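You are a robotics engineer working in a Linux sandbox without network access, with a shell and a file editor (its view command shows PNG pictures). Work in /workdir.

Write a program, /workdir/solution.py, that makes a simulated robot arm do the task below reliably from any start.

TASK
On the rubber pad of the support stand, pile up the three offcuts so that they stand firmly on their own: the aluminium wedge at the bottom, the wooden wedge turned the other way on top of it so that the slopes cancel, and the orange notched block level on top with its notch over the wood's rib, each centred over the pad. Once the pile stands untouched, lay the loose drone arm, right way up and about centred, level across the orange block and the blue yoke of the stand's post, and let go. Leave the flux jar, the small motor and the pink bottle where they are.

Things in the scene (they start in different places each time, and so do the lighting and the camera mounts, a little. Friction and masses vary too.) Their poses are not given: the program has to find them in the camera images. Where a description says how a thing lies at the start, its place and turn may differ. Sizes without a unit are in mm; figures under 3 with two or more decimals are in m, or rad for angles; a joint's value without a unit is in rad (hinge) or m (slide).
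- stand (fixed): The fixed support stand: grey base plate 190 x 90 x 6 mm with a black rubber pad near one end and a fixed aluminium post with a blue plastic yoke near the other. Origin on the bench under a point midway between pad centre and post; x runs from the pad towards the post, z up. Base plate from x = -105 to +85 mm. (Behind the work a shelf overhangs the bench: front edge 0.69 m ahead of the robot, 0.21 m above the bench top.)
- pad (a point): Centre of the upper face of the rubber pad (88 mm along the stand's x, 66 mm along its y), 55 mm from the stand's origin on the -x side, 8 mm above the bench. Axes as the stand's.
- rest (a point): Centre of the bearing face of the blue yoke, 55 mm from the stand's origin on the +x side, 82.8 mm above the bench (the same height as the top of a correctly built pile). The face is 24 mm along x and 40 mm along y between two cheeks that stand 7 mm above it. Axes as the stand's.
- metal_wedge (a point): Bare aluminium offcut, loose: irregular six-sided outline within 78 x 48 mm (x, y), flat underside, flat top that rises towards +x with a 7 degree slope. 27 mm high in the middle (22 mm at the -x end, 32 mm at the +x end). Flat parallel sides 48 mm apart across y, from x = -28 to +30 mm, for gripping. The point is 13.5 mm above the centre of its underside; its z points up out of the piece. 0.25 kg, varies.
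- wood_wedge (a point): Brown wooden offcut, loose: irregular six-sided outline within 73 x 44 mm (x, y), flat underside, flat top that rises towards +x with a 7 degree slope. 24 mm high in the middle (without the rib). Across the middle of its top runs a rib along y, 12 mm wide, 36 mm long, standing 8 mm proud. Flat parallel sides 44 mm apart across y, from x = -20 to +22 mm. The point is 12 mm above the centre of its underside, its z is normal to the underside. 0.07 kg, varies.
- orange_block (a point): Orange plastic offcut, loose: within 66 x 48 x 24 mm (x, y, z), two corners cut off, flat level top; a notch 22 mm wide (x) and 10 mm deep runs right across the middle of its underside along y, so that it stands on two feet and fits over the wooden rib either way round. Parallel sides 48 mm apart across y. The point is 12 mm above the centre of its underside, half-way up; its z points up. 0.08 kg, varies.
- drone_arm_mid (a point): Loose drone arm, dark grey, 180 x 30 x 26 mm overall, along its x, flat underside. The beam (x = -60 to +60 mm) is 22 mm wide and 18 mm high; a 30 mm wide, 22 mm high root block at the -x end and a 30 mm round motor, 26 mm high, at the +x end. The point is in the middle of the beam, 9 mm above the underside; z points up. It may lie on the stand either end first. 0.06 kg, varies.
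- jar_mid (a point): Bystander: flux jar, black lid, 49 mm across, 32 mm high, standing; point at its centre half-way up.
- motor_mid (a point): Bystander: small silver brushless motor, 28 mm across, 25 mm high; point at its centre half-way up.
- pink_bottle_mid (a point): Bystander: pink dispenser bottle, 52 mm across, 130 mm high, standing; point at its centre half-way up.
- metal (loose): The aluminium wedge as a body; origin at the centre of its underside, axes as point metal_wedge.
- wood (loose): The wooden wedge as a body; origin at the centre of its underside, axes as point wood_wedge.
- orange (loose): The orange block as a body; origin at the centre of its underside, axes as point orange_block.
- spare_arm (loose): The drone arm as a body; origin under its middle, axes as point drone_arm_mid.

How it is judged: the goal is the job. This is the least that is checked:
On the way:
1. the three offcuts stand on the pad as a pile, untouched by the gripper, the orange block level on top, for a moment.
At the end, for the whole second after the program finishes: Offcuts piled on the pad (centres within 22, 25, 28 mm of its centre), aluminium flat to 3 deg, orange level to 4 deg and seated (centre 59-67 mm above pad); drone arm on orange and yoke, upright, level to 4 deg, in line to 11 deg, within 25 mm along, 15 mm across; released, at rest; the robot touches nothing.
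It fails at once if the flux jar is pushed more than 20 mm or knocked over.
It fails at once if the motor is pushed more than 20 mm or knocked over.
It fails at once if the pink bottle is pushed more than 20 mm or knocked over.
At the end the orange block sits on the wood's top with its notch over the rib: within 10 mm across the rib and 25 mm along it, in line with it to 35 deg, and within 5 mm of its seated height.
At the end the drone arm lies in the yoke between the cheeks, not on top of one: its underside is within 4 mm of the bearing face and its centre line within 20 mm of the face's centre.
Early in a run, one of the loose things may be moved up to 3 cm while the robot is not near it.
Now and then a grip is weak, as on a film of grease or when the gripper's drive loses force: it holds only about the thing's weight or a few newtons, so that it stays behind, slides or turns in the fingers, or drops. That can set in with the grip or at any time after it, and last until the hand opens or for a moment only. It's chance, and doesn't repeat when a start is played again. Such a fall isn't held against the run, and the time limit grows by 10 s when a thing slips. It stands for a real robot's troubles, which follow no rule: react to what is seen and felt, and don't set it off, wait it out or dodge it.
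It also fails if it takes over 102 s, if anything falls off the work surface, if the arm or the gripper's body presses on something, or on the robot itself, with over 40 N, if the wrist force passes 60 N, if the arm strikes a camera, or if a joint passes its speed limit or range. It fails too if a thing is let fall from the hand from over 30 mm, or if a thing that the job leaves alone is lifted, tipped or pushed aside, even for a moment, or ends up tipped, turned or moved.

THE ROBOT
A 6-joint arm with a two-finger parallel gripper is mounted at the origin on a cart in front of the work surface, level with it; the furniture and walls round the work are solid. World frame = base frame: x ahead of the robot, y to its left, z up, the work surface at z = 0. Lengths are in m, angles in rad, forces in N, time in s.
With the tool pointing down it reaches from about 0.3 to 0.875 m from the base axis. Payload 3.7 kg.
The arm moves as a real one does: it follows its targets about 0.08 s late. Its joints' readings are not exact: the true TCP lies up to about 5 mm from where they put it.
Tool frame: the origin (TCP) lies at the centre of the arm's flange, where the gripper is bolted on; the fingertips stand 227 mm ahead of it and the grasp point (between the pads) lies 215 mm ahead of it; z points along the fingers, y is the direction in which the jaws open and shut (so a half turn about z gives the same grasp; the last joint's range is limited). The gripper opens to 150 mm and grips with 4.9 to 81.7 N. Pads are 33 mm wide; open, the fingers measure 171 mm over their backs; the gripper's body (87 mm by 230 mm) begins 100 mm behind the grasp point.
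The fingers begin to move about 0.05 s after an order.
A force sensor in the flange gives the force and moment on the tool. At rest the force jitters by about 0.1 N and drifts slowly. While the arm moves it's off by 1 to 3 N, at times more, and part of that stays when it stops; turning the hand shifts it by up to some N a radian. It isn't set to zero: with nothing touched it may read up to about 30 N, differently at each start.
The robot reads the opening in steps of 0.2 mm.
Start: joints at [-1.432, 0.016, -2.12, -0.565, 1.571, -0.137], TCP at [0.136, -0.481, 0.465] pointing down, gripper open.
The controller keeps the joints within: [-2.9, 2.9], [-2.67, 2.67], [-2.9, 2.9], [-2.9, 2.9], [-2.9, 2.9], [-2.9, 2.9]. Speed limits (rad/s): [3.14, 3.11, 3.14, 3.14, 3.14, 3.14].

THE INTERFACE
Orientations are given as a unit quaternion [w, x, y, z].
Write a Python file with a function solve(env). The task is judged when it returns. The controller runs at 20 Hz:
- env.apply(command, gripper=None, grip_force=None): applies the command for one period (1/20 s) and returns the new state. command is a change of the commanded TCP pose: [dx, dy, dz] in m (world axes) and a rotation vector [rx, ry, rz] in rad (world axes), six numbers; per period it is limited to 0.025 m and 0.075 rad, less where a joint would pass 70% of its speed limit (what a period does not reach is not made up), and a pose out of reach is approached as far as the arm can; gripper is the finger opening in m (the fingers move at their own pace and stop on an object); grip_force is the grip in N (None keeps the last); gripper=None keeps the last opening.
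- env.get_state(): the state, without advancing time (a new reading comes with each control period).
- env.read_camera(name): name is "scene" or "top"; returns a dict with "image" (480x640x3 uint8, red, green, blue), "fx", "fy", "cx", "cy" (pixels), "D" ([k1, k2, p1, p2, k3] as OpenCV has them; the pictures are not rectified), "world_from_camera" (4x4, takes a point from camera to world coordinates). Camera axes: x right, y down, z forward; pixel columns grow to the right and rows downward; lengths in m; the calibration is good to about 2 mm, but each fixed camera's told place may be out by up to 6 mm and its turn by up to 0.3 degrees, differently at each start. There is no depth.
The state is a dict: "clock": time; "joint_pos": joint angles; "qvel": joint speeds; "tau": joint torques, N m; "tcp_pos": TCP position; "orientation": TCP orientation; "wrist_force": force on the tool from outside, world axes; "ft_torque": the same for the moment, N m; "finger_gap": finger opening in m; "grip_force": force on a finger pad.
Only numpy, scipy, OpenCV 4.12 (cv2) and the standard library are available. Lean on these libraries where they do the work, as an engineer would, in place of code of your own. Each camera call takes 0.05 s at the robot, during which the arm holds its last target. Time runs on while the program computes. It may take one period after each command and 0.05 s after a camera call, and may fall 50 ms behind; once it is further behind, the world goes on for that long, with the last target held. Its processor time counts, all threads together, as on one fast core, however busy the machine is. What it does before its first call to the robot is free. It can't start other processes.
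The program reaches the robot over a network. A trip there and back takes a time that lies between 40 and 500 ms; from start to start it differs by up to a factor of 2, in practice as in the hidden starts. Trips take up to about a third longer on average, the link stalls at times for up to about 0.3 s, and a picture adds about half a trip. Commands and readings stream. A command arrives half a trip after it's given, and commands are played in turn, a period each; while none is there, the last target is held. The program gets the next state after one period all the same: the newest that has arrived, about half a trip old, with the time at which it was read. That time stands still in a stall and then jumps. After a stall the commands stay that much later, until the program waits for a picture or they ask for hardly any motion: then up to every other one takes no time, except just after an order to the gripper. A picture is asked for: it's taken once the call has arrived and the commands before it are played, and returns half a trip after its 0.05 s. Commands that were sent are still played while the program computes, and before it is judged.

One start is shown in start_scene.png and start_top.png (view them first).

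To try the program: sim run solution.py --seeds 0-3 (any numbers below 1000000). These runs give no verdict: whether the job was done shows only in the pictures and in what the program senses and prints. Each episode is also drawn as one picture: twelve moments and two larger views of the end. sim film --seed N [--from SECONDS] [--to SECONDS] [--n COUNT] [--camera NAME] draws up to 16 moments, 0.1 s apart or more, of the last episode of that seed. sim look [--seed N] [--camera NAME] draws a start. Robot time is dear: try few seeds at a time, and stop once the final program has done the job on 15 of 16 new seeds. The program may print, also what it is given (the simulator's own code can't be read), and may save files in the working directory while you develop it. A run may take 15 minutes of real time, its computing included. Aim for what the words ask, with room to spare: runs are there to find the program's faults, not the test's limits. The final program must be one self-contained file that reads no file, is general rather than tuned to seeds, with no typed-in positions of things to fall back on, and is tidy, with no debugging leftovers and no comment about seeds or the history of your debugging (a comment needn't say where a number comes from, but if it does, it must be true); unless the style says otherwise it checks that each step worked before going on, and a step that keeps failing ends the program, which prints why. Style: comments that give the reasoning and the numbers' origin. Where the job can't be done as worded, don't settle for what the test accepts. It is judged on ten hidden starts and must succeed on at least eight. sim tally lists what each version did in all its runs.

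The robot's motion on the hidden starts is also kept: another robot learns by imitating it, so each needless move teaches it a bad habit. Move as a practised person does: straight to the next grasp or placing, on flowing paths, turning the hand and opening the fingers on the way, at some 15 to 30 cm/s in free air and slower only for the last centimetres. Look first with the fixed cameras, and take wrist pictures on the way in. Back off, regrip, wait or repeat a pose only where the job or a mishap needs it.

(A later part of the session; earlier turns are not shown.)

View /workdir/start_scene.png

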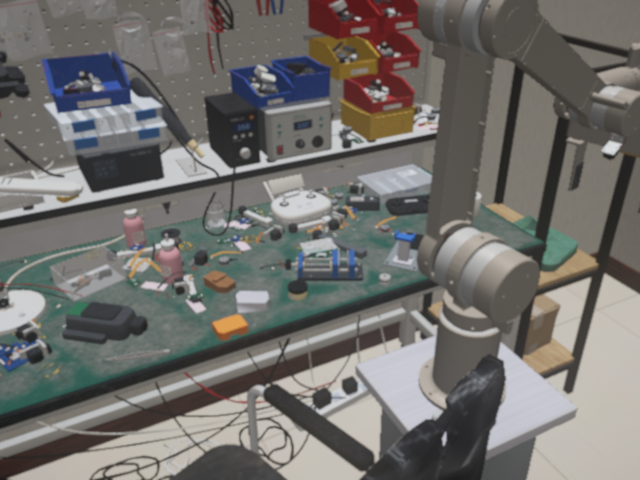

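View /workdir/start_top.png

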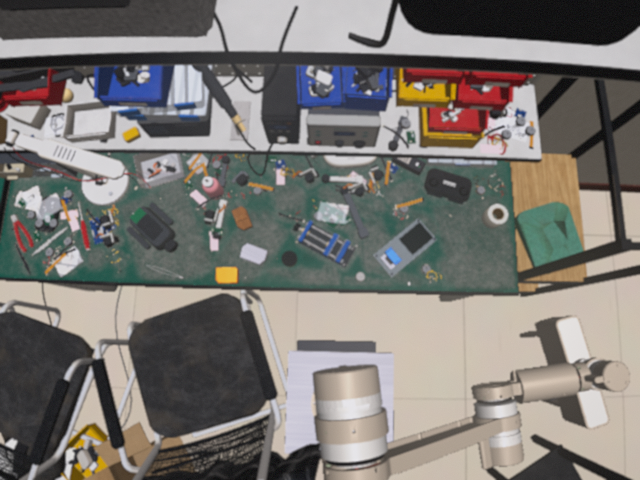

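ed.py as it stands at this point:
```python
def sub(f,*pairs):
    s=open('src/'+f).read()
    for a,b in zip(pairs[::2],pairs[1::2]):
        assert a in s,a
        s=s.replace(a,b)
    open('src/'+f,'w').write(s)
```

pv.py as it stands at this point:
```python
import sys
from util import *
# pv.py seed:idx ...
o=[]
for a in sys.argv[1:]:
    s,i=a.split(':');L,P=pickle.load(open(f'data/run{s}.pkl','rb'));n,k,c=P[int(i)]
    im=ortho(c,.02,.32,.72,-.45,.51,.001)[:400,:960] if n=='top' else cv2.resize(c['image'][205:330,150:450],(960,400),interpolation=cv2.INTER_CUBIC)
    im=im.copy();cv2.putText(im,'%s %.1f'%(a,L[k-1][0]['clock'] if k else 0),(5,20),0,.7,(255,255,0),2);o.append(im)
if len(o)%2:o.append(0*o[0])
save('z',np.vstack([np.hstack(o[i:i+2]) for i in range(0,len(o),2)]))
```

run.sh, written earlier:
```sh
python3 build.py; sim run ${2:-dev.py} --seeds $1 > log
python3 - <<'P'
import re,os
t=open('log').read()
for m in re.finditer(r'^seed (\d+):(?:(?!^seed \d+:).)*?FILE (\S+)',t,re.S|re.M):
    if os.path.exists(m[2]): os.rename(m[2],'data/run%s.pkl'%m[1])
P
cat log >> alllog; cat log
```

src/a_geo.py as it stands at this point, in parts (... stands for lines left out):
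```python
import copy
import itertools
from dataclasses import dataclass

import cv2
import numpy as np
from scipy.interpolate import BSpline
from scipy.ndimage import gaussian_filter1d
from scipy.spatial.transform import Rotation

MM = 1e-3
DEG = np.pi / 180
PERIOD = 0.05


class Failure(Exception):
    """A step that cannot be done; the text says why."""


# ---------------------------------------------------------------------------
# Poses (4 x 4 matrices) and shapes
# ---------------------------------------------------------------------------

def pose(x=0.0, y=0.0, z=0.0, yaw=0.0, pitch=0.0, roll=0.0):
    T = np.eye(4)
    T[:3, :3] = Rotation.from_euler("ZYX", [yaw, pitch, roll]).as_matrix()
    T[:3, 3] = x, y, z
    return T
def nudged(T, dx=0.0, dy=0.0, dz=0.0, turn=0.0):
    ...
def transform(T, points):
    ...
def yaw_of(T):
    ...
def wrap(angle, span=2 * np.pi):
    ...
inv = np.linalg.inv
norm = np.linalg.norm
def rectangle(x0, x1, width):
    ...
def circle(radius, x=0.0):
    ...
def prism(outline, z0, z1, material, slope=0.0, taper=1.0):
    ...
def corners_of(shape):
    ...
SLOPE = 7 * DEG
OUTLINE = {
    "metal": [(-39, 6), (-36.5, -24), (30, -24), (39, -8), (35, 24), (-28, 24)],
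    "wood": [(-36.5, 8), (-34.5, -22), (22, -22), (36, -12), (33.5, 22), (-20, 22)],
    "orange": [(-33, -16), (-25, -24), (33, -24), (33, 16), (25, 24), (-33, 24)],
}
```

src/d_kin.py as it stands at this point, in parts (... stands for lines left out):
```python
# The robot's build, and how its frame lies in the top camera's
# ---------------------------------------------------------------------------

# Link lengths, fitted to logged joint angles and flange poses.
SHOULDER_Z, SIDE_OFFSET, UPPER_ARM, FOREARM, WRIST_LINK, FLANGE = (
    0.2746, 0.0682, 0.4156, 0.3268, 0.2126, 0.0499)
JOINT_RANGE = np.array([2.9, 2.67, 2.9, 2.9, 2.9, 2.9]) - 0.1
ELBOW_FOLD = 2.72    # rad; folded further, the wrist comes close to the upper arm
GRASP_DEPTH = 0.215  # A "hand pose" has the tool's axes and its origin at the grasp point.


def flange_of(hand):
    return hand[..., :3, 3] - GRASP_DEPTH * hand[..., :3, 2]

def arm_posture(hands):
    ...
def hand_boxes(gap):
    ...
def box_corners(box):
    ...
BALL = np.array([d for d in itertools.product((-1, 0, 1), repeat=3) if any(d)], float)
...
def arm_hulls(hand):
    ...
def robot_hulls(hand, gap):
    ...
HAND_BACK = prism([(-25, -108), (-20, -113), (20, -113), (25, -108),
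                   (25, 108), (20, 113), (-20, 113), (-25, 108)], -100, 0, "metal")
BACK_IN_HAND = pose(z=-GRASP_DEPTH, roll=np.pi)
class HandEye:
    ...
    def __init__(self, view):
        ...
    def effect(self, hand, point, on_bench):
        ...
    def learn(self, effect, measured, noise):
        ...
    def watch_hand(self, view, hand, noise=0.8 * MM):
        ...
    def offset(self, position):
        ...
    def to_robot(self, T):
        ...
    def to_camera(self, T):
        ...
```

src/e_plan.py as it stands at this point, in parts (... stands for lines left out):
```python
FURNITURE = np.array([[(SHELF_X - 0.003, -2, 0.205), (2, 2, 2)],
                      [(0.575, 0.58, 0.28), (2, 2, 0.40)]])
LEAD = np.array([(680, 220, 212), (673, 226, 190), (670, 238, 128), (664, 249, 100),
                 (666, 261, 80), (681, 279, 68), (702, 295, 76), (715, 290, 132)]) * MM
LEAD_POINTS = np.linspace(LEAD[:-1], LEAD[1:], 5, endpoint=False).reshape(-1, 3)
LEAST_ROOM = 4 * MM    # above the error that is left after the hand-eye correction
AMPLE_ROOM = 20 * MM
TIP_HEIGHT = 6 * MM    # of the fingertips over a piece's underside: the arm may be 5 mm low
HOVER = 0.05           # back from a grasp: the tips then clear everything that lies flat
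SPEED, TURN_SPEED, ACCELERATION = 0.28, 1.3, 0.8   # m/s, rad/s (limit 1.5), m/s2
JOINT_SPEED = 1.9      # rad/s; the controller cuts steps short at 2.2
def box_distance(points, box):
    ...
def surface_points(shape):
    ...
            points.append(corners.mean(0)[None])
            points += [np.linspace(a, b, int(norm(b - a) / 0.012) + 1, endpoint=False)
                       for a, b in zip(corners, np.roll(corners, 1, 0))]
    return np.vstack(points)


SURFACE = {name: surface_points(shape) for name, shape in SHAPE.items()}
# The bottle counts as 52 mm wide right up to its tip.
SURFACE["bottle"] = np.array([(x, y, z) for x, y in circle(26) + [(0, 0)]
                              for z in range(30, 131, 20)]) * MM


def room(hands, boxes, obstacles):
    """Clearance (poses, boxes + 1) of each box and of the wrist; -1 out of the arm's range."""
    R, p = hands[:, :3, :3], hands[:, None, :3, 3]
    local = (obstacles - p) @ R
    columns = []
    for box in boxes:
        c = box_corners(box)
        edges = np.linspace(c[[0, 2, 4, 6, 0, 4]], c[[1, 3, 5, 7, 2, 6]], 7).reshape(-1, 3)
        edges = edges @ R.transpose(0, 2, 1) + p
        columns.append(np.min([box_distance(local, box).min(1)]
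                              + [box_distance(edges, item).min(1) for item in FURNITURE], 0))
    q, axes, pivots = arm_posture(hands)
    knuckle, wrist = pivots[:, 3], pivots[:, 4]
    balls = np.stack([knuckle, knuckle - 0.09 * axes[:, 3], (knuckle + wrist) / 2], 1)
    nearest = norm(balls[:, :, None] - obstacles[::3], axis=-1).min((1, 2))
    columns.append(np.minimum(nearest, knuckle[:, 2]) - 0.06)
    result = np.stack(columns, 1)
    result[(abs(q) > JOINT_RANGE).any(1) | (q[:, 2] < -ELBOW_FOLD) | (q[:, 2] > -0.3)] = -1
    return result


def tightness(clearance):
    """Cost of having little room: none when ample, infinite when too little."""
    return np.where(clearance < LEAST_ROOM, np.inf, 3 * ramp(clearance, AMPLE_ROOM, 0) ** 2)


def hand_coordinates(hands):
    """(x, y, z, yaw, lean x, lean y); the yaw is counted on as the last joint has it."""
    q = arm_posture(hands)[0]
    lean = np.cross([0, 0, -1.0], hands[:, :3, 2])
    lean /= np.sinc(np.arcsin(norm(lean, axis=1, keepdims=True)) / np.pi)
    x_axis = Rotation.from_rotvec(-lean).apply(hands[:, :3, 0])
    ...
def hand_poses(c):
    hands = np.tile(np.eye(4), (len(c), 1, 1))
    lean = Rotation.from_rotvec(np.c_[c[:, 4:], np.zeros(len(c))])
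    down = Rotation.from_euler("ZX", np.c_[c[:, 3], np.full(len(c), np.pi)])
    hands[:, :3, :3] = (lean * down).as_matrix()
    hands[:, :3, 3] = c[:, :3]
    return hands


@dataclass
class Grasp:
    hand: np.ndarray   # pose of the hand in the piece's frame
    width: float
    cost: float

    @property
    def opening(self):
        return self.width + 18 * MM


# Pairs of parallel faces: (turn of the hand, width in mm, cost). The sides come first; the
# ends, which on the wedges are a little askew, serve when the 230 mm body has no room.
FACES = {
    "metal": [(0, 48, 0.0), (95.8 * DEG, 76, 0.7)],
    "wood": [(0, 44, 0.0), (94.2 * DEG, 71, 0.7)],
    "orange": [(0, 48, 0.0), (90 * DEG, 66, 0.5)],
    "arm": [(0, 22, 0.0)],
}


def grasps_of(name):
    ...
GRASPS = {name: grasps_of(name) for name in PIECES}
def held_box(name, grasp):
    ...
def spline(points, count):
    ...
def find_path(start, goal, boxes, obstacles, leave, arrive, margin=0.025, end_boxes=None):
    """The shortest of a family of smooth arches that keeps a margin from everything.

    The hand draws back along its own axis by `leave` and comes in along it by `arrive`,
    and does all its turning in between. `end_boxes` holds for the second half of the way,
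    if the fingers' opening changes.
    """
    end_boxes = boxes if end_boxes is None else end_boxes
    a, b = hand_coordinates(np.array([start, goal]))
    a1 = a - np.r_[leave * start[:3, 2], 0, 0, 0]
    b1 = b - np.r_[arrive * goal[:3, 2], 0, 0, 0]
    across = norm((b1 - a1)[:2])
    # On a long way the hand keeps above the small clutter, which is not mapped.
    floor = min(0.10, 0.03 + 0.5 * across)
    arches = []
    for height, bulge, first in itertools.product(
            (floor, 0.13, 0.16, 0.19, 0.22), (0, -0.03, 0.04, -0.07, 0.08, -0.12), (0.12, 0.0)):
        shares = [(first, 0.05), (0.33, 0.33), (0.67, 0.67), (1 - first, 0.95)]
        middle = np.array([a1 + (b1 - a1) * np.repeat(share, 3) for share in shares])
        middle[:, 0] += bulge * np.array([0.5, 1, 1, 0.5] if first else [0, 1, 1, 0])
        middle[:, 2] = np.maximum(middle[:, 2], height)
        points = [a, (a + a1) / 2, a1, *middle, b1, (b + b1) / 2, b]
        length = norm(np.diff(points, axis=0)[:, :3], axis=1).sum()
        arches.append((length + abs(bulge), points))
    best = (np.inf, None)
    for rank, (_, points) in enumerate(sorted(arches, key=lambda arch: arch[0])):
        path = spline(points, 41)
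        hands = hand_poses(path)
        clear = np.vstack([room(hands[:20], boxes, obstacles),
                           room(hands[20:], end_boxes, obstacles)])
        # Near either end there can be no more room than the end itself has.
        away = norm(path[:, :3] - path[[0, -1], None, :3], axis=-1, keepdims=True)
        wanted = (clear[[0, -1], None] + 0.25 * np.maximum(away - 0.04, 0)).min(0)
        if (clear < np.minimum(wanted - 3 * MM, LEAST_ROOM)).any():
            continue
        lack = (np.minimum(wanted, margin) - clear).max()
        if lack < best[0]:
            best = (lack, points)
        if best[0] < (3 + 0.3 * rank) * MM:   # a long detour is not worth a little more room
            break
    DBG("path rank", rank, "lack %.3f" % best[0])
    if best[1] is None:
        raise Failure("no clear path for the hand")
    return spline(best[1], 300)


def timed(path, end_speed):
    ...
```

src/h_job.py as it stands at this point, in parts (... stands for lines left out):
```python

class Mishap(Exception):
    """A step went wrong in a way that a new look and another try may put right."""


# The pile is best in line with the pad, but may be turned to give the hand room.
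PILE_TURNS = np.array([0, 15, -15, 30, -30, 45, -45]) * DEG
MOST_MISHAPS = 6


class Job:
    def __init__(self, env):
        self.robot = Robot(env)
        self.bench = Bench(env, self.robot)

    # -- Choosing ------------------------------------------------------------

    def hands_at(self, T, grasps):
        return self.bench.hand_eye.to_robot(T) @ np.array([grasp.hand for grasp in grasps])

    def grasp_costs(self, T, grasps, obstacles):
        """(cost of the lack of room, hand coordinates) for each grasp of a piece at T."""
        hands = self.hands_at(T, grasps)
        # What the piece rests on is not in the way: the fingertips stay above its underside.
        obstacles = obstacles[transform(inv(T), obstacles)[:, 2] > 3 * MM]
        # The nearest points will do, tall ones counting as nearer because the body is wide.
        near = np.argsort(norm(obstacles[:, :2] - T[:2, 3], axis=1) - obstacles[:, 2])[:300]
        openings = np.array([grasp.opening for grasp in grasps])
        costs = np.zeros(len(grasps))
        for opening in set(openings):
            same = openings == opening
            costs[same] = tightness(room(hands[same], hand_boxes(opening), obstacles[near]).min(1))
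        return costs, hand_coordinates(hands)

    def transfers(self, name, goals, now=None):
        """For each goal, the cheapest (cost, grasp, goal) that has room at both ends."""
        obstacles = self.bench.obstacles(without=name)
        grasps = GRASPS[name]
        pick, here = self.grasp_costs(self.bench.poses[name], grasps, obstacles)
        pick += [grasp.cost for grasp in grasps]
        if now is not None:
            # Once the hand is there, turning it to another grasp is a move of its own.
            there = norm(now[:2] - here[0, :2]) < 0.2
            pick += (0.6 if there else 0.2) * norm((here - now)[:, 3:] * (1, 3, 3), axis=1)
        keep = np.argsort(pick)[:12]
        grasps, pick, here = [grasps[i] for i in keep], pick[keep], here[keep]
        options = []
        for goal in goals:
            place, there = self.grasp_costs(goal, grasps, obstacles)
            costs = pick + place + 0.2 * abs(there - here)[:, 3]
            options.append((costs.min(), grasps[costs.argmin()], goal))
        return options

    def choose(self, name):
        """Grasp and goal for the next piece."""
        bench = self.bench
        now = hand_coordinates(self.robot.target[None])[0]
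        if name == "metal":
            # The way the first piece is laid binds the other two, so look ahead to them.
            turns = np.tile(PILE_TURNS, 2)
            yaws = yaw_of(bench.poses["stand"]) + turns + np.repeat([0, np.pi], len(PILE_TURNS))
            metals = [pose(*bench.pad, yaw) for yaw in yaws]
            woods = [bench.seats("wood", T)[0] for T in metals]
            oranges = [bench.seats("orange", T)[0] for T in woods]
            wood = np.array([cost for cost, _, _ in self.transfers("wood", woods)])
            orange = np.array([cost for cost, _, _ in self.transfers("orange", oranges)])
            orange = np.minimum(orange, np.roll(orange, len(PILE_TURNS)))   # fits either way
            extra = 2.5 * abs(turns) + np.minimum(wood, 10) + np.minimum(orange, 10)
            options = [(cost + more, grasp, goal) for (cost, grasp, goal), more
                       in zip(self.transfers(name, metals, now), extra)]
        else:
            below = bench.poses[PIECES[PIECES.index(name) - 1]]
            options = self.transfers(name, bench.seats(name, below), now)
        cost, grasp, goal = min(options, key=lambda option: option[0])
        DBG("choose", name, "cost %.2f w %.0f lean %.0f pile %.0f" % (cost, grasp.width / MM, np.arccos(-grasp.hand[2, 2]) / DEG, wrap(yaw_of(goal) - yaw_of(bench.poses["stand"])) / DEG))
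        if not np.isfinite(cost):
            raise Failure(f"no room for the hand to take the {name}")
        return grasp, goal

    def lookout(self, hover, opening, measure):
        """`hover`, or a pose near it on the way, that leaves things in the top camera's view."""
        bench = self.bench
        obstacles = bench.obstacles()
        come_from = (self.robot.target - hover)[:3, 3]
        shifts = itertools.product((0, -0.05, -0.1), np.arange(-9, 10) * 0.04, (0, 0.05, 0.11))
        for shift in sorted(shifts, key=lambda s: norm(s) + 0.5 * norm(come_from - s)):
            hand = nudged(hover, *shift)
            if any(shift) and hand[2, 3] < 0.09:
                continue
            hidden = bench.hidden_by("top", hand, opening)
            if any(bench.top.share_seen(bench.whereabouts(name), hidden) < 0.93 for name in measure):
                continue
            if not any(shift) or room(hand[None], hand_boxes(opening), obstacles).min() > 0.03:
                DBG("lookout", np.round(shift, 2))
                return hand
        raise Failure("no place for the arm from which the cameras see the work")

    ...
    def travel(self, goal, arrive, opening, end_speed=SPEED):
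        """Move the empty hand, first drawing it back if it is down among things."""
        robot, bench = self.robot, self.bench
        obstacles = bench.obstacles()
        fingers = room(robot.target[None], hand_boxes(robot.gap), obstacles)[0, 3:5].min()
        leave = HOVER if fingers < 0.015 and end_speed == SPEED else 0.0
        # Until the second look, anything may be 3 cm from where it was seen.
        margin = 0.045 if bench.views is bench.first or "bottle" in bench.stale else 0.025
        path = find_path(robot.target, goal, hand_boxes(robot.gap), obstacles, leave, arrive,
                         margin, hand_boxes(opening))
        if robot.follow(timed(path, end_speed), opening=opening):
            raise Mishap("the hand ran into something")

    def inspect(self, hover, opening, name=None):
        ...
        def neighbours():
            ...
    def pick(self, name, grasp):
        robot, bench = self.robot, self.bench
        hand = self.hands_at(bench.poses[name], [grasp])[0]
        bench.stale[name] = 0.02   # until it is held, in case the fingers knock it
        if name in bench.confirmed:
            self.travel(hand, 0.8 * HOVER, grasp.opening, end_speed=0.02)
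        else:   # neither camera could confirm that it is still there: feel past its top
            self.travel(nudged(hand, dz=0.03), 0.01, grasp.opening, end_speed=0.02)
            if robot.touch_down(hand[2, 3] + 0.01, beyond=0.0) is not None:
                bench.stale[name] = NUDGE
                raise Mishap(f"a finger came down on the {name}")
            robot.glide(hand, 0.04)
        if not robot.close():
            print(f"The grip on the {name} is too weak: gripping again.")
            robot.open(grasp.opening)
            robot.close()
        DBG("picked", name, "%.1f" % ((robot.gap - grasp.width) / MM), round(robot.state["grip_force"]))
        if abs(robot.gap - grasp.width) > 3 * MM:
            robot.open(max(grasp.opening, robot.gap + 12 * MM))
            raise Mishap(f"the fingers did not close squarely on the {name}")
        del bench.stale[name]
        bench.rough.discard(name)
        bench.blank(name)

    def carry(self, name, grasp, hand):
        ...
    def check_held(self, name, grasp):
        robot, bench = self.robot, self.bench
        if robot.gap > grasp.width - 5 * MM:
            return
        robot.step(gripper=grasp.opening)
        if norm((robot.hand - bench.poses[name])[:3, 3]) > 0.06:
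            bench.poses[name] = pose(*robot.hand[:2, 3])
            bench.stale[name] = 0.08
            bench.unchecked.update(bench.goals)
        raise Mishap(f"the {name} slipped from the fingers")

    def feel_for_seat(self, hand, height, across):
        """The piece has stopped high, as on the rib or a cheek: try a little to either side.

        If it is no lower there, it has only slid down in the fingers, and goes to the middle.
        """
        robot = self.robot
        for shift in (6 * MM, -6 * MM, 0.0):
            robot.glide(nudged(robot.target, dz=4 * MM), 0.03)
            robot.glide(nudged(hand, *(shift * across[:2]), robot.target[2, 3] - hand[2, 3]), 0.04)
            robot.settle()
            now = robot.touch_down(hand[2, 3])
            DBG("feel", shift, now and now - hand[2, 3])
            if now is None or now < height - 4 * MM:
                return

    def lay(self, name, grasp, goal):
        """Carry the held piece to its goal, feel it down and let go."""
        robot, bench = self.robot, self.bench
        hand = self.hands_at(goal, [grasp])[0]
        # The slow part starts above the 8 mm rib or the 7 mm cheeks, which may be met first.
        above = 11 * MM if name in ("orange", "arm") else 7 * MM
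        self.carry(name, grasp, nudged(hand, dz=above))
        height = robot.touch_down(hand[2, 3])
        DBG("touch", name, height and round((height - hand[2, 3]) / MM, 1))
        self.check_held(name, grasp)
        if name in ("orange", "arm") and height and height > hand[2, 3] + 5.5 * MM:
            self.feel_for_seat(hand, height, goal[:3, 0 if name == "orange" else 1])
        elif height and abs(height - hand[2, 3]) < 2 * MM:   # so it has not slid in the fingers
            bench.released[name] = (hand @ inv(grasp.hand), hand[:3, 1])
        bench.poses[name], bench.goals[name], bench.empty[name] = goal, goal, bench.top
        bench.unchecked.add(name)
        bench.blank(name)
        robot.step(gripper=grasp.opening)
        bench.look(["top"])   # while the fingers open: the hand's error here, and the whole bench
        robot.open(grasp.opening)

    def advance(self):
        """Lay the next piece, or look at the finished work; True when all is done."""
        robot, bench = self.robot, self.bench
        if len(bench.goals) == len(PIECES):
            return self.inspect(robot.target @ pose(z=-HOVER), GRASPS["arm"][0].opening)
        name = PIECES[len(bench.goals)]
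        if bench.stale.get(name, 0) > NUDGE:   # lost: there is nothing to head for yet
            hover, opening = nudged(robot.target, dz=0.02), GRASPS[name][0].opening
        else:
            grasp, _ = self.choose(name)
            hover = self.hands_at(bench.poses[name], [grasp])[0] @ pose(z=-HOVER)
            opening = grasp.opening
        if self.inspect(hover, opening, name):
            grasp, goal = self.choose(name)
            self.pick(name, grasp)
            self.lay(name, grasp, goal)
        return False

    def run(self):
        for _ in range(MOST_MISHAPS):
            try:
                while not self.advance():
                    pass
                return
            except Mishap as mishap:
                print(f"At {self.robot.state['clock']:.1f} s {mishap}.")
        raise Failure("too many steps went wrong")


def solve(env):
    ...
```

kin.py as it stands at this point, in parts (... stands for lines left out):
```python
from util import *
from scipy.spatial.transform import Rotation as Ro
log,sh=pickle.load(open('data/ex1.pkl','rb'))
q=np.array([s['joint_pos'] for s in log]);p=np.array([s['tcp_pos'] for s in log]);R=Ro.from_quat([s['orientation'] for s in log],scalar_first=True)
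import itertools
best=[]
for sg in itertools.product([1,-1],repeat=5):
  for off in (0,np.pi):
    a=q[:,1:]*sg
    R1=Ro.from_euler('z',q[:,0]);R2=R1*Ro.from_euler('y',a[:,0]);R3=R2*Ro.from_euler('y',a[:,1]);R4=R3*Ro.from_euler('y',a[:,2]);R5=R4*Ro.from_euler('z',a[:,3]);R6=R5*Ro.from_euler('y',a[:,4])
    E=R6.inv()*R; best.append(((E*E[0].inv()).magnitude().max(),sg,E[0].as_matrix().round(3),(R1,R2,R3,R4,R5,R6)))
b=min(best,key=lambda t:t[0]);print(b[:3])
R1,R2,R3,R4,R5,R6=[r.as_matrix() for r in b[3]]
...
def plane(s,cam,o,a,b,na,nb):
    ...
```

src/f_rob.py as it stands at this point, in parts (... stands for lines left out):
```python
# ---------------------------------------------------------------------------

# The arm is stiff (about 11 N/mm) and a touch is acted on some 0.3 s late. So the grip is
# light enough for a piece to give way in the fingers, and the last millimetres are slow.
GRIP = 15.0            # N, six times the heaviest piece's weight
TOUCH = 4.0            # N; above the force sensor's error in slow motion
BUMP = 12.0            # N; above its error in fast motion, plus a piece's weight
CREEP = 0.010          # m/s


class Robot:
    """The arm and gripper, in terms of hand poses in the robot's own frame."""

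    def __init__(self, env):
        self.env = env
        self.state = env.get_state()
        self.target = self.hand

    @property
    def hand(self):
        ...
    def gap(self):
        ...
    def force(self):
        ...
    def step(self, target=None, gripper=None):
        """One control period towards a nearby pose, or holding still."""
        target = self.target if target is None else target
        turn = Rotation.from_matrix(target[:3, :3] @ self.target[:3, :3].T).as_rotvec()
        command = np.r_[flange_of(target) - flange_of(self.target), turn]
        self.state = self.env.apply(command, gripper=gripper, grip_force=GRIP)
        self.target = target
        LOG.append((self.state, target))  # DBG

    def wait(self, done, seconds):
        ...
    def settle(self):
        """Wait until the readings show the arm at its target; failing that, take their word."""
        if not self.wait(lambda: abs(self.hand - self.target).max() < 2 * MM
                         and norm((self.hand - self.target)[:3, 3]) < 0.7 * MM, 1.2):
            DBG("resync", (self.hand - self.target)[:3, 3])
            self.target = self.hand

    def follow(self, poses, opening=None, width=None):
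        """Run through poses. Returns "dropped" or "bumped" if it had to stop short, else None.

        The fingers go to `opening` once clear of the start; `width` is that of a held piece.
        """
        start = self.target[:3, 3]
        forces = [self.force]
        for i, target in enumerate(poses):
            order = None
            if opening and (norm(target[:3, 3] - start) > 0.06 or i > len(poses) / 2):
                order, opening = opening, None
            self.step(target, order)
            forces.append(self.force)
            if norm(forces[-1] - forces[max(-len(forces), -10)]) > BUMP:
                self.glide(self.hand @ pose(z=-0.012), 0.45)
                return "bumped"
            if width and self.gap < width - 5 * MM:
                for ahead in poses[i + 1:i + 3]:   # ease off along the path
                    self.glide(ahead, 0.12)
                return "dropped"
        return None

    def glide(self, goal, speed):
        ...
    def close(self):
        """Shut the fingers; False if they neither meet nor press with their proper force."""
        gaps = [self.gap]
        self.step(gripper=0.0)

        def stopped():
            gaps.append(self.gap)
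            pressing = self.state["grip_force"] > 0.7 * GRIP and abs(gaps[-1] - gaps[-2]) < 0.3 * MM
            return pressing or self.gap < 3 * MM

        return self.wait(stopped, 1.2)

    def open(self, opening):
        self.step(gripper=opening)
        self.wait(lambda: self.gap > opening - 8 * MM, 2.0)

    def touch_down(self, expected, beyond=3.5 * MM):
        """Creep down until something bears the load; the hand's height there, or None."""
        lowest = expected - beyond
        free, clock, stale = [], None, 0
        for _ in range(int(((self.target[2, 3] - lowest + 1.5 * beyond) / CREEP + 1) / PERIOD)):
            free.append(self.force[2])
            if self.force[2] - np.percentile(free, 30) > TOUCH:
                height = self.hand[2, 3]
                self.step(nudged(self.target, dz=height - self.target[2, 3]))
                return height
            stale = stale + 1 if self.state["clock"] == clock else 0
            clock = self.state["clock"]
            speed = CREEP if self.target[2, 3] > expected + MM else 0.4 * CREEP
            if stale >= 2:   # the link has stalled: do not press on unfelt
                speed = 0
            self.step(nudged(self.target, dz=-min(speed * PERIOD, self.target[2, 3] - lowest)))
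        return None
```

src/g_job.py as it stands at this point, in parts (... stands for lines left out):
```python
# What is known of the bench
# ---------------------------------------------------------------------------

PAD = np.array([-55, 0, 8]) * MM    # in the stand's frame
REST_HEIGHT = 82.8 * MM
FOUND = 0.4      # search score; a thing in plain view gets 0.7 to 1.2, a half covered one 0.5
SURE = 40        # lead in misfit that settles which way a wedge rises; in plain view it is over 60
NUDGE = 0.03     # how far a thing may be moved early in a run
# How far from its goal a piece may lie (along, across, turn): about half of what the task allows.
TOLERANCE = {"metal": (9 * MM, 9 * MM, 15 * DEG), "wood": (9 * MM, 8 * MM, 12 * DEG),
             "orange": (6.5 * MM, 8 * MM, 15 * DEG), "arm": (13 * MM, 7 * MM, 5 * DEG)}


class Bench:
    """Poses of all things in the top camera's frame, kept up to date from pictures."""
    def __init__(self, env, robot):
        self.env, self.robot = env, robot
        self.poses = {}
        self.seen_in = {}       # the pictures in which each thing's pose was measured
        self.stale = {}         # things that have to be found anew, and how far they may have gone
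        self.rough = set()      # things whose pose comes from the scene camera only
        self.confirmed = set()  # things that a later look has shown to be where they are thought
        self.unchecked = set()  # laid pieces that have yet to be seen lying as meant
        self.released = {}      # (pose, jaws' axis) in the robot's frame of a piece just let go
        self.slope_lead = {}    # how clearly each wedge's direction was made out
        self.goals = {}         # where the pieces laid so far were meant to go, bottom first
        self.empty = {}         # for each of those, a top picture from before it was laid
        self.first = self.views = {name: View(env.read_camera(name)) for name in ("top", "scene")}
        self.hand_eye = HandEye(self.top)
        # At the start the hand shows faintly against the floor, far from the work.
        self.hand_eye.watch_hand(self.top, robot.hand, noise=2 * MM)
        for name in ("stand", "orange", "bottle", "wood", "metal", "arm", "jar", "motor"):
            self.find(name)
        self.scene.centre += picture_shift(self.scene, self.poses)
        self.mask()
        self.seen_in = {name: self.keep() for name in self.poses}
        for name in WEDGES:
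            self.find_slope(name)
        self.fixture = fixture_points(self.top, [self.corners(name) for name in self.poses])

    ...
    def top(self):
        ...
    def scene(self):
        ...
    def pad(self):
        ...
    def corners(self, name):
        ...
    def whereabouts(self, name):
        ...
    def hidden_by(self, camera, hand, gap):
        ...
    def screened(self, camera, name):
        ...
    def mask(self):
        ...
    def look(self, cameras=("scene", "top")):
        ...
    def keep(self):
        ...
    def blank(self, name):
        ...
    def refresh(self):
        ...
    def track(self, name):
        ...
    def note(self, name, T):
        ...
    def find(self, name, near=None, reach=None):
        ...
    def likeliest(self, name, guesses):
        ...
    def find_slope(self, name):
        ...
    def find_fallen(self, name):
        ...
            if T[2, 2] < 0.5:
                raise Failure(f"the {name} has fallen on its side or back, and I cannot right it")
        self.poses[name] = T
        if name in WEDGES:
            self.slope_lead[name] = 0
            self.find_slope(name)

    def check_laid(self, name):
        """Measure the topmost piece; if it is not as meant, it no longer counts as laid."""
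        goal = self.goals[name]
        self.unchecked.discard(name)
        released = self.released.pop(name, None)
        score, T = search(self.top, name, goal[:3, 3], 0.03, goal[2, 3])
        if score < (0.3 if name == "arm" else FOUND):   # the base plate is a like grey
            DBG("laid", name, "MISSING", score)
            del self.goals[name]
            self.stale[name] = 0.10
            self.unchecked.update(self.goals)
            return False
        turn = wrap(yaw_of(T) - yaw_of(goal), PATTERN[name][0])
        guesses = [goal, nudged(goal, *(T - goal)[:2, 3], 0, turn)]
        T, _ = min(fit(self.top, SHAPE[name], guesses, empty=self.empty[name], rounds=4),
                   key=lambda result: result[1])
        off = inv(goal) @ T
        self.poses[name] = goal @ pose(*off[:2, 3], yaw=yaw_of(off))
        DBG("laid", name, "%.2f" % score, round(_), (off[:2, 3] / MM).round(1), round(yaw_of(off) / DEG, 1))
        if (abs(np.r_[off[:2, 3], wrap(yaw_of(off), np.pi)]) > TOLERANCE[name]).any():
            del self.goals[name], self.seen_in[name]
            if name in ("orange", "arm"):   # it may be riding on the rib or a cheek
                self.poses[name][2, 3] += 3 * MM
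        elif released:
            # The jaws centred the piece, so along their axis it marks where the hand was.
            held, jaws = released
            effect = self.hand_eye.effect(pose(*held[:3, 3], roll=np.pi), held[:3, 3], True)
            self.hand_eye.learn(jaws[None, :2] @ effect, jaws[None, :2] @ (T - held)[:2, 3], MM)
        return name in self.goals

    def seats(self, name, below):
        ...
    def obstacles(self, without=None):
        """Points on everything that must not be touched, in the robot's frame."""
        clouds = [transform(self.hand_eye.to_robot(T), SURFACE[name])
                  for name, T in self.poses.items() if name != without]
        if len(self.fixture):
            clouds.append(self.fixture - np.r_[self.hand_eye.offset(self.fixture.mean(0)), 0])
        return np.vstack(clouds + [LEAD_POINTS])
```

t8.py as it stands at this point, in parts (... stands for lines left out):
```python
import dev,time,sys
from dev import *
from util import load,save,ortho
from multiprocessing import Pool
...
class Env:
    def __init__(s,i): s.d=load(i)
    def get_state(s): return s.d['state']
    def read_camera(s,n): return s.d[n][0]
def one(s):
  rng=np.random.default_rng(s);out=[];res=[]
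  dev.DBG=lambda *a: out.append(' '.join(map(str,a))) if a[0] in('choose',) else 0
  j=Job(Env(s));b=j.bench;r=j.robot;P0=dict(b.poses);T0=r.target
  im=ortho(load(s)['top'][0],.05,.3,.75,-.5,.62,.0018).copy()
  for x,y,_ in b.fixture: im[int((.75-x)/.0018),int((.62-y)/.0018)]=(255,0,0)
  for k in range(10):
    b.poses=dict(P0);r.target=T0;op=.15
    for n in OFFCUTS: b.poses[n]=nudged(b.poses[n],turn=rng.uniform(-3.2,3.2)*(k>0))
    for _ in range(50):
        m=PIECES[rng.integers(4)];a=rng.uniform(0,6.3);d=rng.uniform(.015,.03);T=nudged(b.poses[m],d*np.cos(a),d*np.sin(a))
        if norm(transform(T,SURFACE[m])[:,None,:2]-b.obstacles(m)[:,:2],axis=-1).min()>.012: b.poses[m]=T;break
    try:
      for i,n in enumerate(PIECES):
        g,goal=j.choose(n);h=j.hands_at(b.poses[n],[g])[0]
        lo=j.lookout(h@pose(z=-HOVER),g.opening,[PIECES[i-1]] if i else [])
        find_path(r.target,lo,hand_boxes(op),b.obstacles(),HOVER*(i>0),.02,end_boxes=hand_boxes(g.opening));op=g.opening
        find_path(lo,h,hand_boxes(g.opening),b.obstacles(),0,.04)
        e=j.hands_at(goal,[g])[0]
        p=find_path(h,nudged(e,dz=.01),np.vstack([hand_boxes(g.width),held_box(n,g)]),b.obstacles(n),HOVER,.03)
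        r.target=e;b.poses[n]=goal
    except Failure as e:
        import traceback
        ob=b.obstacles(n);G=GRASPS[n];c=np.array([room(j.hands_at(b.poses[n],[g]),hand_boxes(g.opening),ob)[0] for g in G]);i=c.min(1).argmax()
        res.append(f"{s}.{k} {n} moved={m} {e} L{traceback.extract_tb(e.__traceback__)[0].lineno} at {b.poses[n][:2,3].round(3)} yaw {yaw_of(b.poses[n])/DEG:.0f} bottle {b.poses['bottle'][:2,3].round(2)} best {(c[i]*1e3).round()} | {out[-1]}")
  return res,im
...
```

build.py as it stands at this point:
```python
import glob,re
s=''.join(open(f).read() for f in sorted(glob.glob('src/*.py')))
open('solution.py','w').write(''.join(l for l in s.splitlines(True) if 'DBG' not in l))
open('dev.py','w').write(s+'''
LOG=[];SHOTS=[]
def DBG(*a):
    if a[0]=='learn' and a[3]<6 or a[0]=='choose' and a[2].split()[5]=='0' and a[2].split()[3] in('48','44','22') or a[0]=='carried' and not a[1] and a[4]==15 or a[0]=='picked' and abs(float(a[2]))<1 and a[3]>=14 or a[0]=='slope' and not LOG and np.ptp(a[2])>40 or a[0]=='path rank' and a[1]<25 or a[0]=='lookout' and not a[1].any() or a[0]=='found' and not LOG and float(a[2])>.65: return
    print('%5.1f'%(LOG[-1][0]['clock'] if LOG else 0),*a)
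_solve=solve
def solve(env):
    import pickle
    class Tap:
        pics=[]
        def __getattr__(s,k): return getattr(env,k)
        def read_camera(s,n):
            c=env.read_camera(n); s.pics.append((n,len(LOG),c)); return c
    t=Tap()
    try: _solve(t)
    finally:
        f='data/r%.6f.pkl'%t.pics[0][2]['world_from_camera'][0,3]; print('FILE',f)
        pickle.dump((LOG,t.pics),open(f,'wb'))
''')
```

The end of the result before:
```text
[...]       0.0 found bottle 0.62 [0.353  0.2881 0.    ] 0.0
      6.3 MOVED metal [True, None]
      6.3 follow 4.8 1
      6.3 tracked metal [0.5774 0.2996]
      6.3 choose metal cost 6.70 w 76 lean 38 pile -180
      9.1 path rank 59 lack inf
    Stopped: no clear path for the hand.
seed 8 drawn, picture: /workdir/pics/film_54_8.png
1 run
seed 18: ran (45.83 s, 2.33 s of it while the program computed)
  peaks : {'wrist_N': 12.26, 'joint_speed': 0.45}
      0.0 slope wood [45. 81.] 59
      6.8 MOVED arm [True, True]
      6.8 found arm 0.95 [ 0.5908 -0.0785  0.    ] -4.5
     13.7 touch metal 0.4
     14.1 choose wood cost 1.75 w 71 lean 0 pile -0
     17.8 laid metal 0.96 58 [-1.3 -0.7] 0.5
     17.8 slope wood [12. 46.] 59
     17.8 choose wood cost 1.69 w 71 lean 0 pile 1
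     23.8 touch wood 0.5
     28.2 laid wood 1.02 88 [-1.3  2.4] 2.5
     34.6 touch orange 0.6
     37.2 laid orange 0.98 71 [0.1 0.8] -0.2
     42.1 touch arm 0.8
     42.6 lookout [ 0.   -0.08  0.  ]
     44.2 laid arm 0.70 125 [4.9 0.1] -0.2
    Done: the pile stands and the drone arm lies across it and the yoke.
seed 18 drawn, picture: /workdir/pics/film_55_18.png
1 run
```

```bash
cd /workdir; export OMP_NUM_THREADS=1 OPENBLAS_NUM_THREADS=1; python3 - <<'E'
from ed import sub
sub('a_geo.py','import dataclass','import dataclass, replace')
sub('d_kin.py','ELBOW_FOLD = 2.72    # rad; folded further, the wrist comes close to the upper arm','ELBOW_FOLD = 2.77    # rad; this keeps the fourth joint 0.16 m from the shoulder')
sub('e_plan.py','''    cost: float

    @property
    def opening(self):
        return self.width + 18 * MM
''','''    cost: float
    # Where the body is short of room, the hand comes down this far off centre with the jaws
    # wider, and their closing draws the piece to the middle.
    draw: float = 0.0

    @property
    def approach(self):
        return self.hand @ pose(y=self.draw)

    @property
    def release(self):
        return self.width + 18 * MM

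    @property
    def opening(self):
        return self.release + 2 * abs(self.draw)
''','''    for height, bulge, first in itertools.product(
            (floor, 0.13, 0.16, 0.19, 0.22), (0, -0.03, 0.04, -0.07, 0.08, -0.12), (0.12, 0.0)):
''','''    leaning = abs(np.r_[a[4:], b[4:]]).max() > 15 * DEG
    for height, bulge, first, straighten in itertools.product(
            (floor, 0.13, 0.16, 0.19, 0.22), (0, -0.03, 0.04, -0.07, 0.09, -0.12), (0.12, 0.0),
            {False, bool(leaning)}):
''','''        points = [a, (a''','''        if straighten:
            middle[1:3, 4:] = 0
        points = [a, (a''','length + abs(bulge), points','length + abs(bulge) + 0.05 * straighten, points',
'''    return result


def tightness''','''    return result


def sweep_boxes(grasp):
    """The hand coming in for a grasp, with the space through which it would draw the piece."""
    boxes = hand_boxes(grasp.opening)
    if not grasp.draw:
        return boxes
    boxes[3, 0, 1], boxes[4, 1, 1] = 0, 0
    half = np.array([0.024 if grasp.width > 0.06 else 0.039, grasp.width / 2, 0.03])
    return np.vstack([boxes, [[-half, half]]])


def tightness''',
'''raise Failure("no clear path for the hand")''','''raise NoWay("no clear path for the hand")''')
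sub('a_geo.py','''says why."""
''','''says why."""


class NoWay(Failure):
    """The hand has no room for a move."""
''')
s=open('src/h_job.py').read()
a=s.index('    def hands_at');b=s.index('    def lookout')
s=s[:a]+'''    def grasp_costs(self, T, grasps, obstacles):
        """(cost of the lack of room, hand coordinates) for each grasp of a piece at T."""
        hands = self.bench.hand_eye.to_robot(T) @ np.array([grasp.approach for grasp in grasps])
        # What the piece rests on is not in the way: the fingertips stay above its underside.
        obstacles = obstacles[transform(inv(T), obstacles)[:, 2] > 3 * MM]
        # The nearest points will do, tall ones counting as nearer because the body is wide.
        near = np.argsort(norm(obstacles[:, :2] - T[:2, 3], axis=1) - obstacles[:, 2])[:300]
        openings = np.array([grasp.opening for grasp in grasps])
        costs = 5 * ramp(-arm_posture(hands)[0][:, 2], ELBOW_FOLD - 0.07, ELBOW_FOLD)
        for opening in set(openings):
            same = np.flatnonzero(openings == opening)
            clear = room(hands[same], sweep_boxes(grasps[same[0]]), obstacles[near])
            costs[same] += tightness(clear.min(1))
        return costs, hand_coordinates(hands)

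    def transfers(self, name, goals, now=None):
        """The most promising grasps, and their costs (goals, grasps) for taking and laying."""
        obstacles = self.bench.obstacles(without=name)
        draws = (0,) if name == "arm" else (0, 0.013, -0.013, 0.026, -0.026)
        grasps = [replace(grasp, draw=draw) for grasp in GRASPS[name] for draw in draws]
        pick, here = self.grasp_costs(self.bench.poses[name], grasps, obstacles)
        pick += [grasp.cost + 40 * abs(grasp.draw) for grasp in grasps]
        if now is not None:
            # Once the hand is there, turning it to another grasp is a move of its own.
            arrived = norm(now[:2] - here[0, :2]) < 0.2
            pick += (0.6 if arrived else 0.2) * norm((here - now)[:, 3:] * (1, 3, 3), axis=1)
        keep = np.arange(0, len(grasps), len(draws)) + pick.reshape(-1, len(draws)).argmin(1)
        keep = keep[np.argsort(pick[keep])[:12]]
        laying = [replace(grasps[i], draw=0.0) for i in keep]
        costs = []
        for goal in goals:
            place, there = self.grasp_costs(goal, laying, obstacles)
            costs.append(pick[keep] + place + 0.2 * abs(there - here[keep])[:, 3])
        return [grasps[i] for i in keep], np.array(costs)

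    def choose(self, name):
        """(grasp, goal, path with the piece) for the next piece."""
        bench = self.bench
        if name == "metal":
            # The way the first piece is laid binds the other two, so look ahead to them.
            turns = np.tile(PILE_TURNS, 2)
            yaws = yaw_of(bench.poses["stand"]) + turns + np.repeat([0, np.pi], len(PILE_TURNS))
            goals = [pose(*bench.pad, yaw) for yaw in yaws]
            woods = [bench.seats("wood", T)[0] for T in goals]
            oranges = [bench.seats("orange", T)[0] for T in woods]
            wood = self.transfers("wood", woods)[1].min(1)
            orange = self.transfers("orange", oranges)[1].min(1)
            orange = np.minimum(orange, np.roll(orange, len(PILE_TURNS)))   # fits either way
            ahead = 2.5 * abs(turns) + np.minimum(wood, 10) + np.minimum(orange, 10)
        else:
            goals = bench.seats(name, bench.poses[PIECES[PIECES.index(name) - 1]])
            ahead = np.zeros(len(goals))
        grasps, costs = self.transfers(name, goals, hand_coordinates(self.robot.target[None])[0])
        costs += ahead[:, None]
        # The path ends above the 8 mm rib or the 7 mm cheeks, which may be met first.
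        above = 11 * MM if name in ("orange", "arm") else 7 * MM
        for i in np.argsort(costs.min(0))[:np.isfinite(costs.min(0)).sum()]:
            grasp, goal = grasps[i], goals[costs[:, i].argmin()]
            DBG("choose", name, "cost %.2f w %.0f lean %.0f pile %.0f draw %.0f" % (costs[:, i].min(), grasp.width / MM, np.arccos(-grasp.hand[2, 2]) / DEG, wrap(yaw_of(goal) - yaw_of(bench.poses["stand"])) / DEG, grasp.draw / MM))
            start = bench.hand_eye.to_robot(bench.poses[name]) @ grasp.approach
            end = nudged(bench.hand_eye.to_robot(goal) @ grasp.hand, dz=above)
            boxes = np.vstack([hand_boxes(grasp.width), held_box(name, grasp)])
            with suppress(NoWay):
                return grasp, goal, find_path(start, end, boxes, bench.obstacles(name), HOVER, 0.03)
        if bench.wide_berth:
            bench.wide_berth = False
            return self.choose(name)
        raise NoWay(f"no room for the hand to take the {name} to the stand")

'''+s[b:]
a=s.index('    def pick');b=s.index('    def feel_for_seat')
s=s[:a]+'''    def pick(self, name, grasp, hand):
        robot, bench = self.robot, self.bench
        bench.stale[name] = NUDGE   # until it is held, in case the fingers knock it
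        if name in bench.confirmed:
            self.travel(hand, 0.8 * HOVER, grasp.opening, end_speed=0.02)
        else:   # its place is not quite sure: feel the way past its top
            clear = bench.corners(name)[:, 2].max() - bench.poses[name][2, 3] - TIP_HEIGHT + 4 * MM
            self.travel(nudged(hand, dz=clear), 0.01, grasp.opening, end_speed=0.02)
            if robot.touch_down(hand[2, 3] + 8 * MM, beyond=0.0) is not None:
                raise Mishap(f"a finger came down on the {name}")
            robot.glide(hand, 0.02)
        if not robot.close():
            print(f"The grip on the {name} is too weak: gripping again.")
            robot.open(grasp.release)
            robot.close()
        DBG("picked", name, "%.1f" % ((robot.gap - grasp.width) / MM), round(robot.state["grip_force"]))
        if abs(robot.gap - grasp.width) > 3 * MM:
            robot.open(max(grasp.release, robot.gap + 12 * MM))
            bench.stale[name] = ROLL
            raise Mishap(f"the fingers did not close squarely on the {name}")
        del bench.stale[name]
        bench.rough.discard(name)
        bench.blank(name)

    def check_held(self, name, grasp):
        robot, bench = self.robot, self.bench
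        if robot.gap > grasp.width - 5 * MM:
            return
        robot.step(gripper=grasp.release)
        bench.lose(name, robot.last_held)
        raise Mishap(f"the {name} slipped from the fingers")

'''+s[b:]
a=s.index('    def lay(');b=s.index('        height = robot.touch_down(hand[2, 3])\n        DBG("touch"')
s=s[:a]+'''    def lay(self, name, grasp, goal, path):
        """Carry the held piece to its goal, feel it down and let go."""
        robot, bench = self.robot, self.bench
        hand = bench.hand_eye.to_robot(goal) @ grasp.hand
        trouble = robot.follow(timed(path, 0.02), width=grasp.width)
        DBG("carried", trouble, robot.hand[:3, 3].round(3), "gap %.1f" % ((robot.gap - grasp.width) / MM), round(robot.state["grip_force"]))
        self.check_held(name, grasp)
        # A bump over the goal is only a piece that hangs low, arriving early.
        if trouble:
            robot.settle()
            if norm((robot.target - hand)[:2, 3]) > 4 * MM:
                print(f"The {name} bumped into something: carrying it higher.")
                boxes = np.vstack([hand_boxes(grasp.width), held_box(name, grasp)])
                path = find_path(robot.target, nudged(hand, dz=0.025), boxes, bench.obstacles(name),
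                                 HOVER, HOVER, margin=0.05)
                if robot.follow(timed(path, 0.02), width=grasp.width) == "bumped":
                    raise Failure(f"something unseen is in the way of the {name}")
                self.check_held(name, grasp)
'''+s[b:]
open('src/h_job.py','w').write(s)
sub('h_job.py','''        robot.step(gripper=grasp.opening)
        bench.look''','''        robot.step(gripper=grasp.release)
        bench.look''','''        robot.open(grasp.opening)

''','''        robot.open(grasp.release)

''','''            grasp, _ = self.choose(name)
            hover = self.hands_at(bench.poses[name], [grasp])[0] @ pose(z=-HOVER)
            opening = grasp.opening
''','''            grasp, _, path = self.choose(name)
            hover, opening = hand_poses(path[:1])[0] @ pose(z=-HOVER), grasp.opening
''','''            grasp, goal = self.choose(name)
            self.pick(name, grasp)
            self.lay(name, grasp, goal)
''','''            grasp, goal, path = self.choose(name)
            self.pick(name, grasp, hand_poses(path[:1])[0])
            self.lay(name, grasp, goal, path)
''','''        for _ in range(MOST_MISHAPS):
            try:
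                while not self.advance():
                    pass
                return
''','''        for _ in range(MOST_STEPS):
            try:
                if self.advance():
                    return
''','MOST_MISHAPS = 6','MOST_STEPS = 12   # five are needed; the time would not last for more than this',
'''        if robot.follow(timed(path, end_speed), opening=opening):''','''        poses = timed(path, end_speed)
        if not leave and abs(opening - robot.gap) > FINGER_SPEED * PERIOD * len(poses) / 3:
            robot.open(opening)   # the way is too short to do it on
        if robot.follow(poses, opening, clear_after=1.2 * leave):''')
sub('a_geo.py','import itertools\n','import itertools\nfrom contextlib import suppress\n')
sub('f_rob.py','opening=None, width=None):','opening=None, clear_after=0.0, width=None):','(norm(target[:3, 3] - start) > 0.06 or','(norm(target[:3, 3] - start) >= clear_after or',
'The fingers go to `opening` once clear of the start; `width` is that of a held piece.','The fingers go to `opening` once `clear_after` from the start; `width` is that of a\n        held piece.',
'self.gap > opening - 8 * MM','abs(self.gap - opening) < 8 * MM','CREEP = 0.010          # m/s','CREEP = 0.010          # m/s\nFINGER_SPEED = 0.13    # m/s at which the opening changes, from readings',
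'''        self.target = self.hand

    @property''','''        self.target = self.hand
        self.last_held = None   # where the hand was when the fingers last pressed on something

    @property''','''        self.target = target
''','''        self.target = target
        if self.state["grip_force"] > 0.3 and self.gap > 10 * MM:
            self.last_held = self.hand[:3, 3]
''','return self.wait(stopped, 1.2)','return self.wait(stopped, 1.5)',
'int(((self.target[2, 3] - lowest + 1.5 * beyond) / CREEP + 1) / PERIOD)','int(((self.target[2, 3] - lowest + 1.5 * beyond) / CREEP + 0.7) / PERIOD)')
sub('e_plan.py','''# The bottle counts as 52 mm wide right up to its tip.
SURFACE["bottle"] = np.array([(x, y, z) for x, y in circle(26) + [(0, 0)]
                              for z in range(30, 131, 20)]) * MM
''','''BOTTLE_COLUMN = np.array([(x, y, z) for x, y in circle(26) for z in range(30, 131, 20)]) * MM
SURFACE["bottle"] = np.vstack([SURFACE["bottle"][::2], BOTTLE_COLUMN[BOTTLE_COLUMN[:, 2] < 0.1]])
''')
sub('g_job.py','''        if len(self.fixture):''','''        if self.wide_berth:
            clouds.append(transform(self.hand_eye.to_robot(self.poses["bottle"]),
                                    BOTTLE_COLUMN[BOTTLE_COLUMN[:, 2] > 0.1]))
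        if len(self.fixture):''','''        self.goals = {} ''','''        self.wide_berth = True  # while there is room, the bottle counts as 52 mm wide to its tip
        self.goals = {} ''','''            self.stale[name] = 0.10
            self.unchecked.update(self.goals)
''','''            self.lose(name, goal[:3, 3])
''','''    def check_laid''','''    def lose(self, name, where):
        """Note that a piece fell from `where`; it may have hit the pile."""
        self.poses[name] = pose(*where[:2], yaw=yaw_of(self.poses[name]))
        self.stale[name] = ROLL
        self.unchecked.update(self.goals)

    def check_laid''','''early in a run''','''early in a run
ROLL = 0.06      # how far from under the hand a fallen piece is looked for first''')
s=open('t8.py').read()
s=s.replace("g,goal=j.choose(n);h=j.hands_at(b.poses[n],[g])[0]","g,goal,p=j.choose(n);h=hand_poses(p[:1])[0];st.append([n]+out[-1].split()[3::2])").replace("e=j.hands_at(goal,[g])[0]","e=b.hand_eye.to_robot(goal)@g.hand").replace("op=g.opening","op=g.release").replace("j.hands_at(b.poses[n],[g])","(b.hand_eye.to_robot(b.poses[n])@g.hand)[None]").replace("res=[]","res=[];st=[]").replace("return res,im","return res,st").replace("op=.15","op=.15;b.wide_berth=True")
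s='\n'.join(l for l in s.split('\n') if 'p=find_path(h' not in l and not l.startswith('o=[R'))+'''
from collections import Counter
st=sum((r[1] for r in R),[])
for k in (2,3,4,5): print(sorted(Counter((abs(int(x[k]))+ (2 if k==4 else 0))//(15 if k==4 else 1) for x in st).items()))
'''
open('t8.py','w').write(s)
s=open('build.py').read().replace("a[0]=='choose' and","a[0]=='choose' and a[2].endswith('draw 0') and");open('build.py','w').write(s)
E
python3 build.py; python3 t8.py; bash run.sh 8; python3 pv.py 4:10 8:0 8:-1 8:2
```

View /workdir/pics/z.png

```text
[(22, 300), (44, 238), (48, 472), (66, 67), (71, 62), (76, 61)]
[(0, 1010), (12, 128), (22, 45), (30, 11), (38, 6)]
[(0, 440), (1, 19), (11, 20), (12, 721)]
[(0, 1157), (13, 29), (26, 14)]
seed 8: ran (48.65 s, 3.47 s of it while the program computed)
  peaks : {'wrist_N': 24.35, 'joint_speed': 0.41}
      0.0 found bottle 0.62 [0.353  0.2881 0.    ] 0.0
      0.0 choose metal cost 2.61 w 76 lean 0 pile -180 draw 13
      7.4 MOVED metal [True, True]
      7.4 follow 32.3 44
      7.4 choose metal cost 2.45 w 76 lean 0 pile -180 draw 13
      7.4 lookout [-0.05  0.08  0.05]
      9.3 found metal 1.15 [0.5778 0.2989 0.    ] 159.7
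      9.3 choose metal cost 3.15 w 76 lean 0 pile -180 draw 26
     15.7 touch metal 1.2
     16.1 choose wood cost 1.09 w 44 lean 12 pile 0 draw 0
     20.4 learn [ 4.  -2.2] [2.9 0.8] 8.4
     20.4 laid metal 1.01 53 [-0.4 -2.4] 0.4
     20.4 choose wood cost 0.95 w 44 lean 12 pile 0 draw 0
     26.8 touch wood 0.8
     31.1 laid wood 1.05 67 [0.1 0.3] -0.6
     36.8 touch orange 0.6
     39.4 laid orange 1.02 90 [-1.  -1.8] 0.2
     44.4 touch arm 0.9
     45.1 lookout [-0.1  -0.08  0.  ]
     47.0 laid arm 0.74 152 [-2.4 -1.1] 0.8
    Done: the pile stands and the drone arm lies across it and the yoke.
seed 8 drawn, picture: /workdir/pics/film_56_8.png
1 run
```

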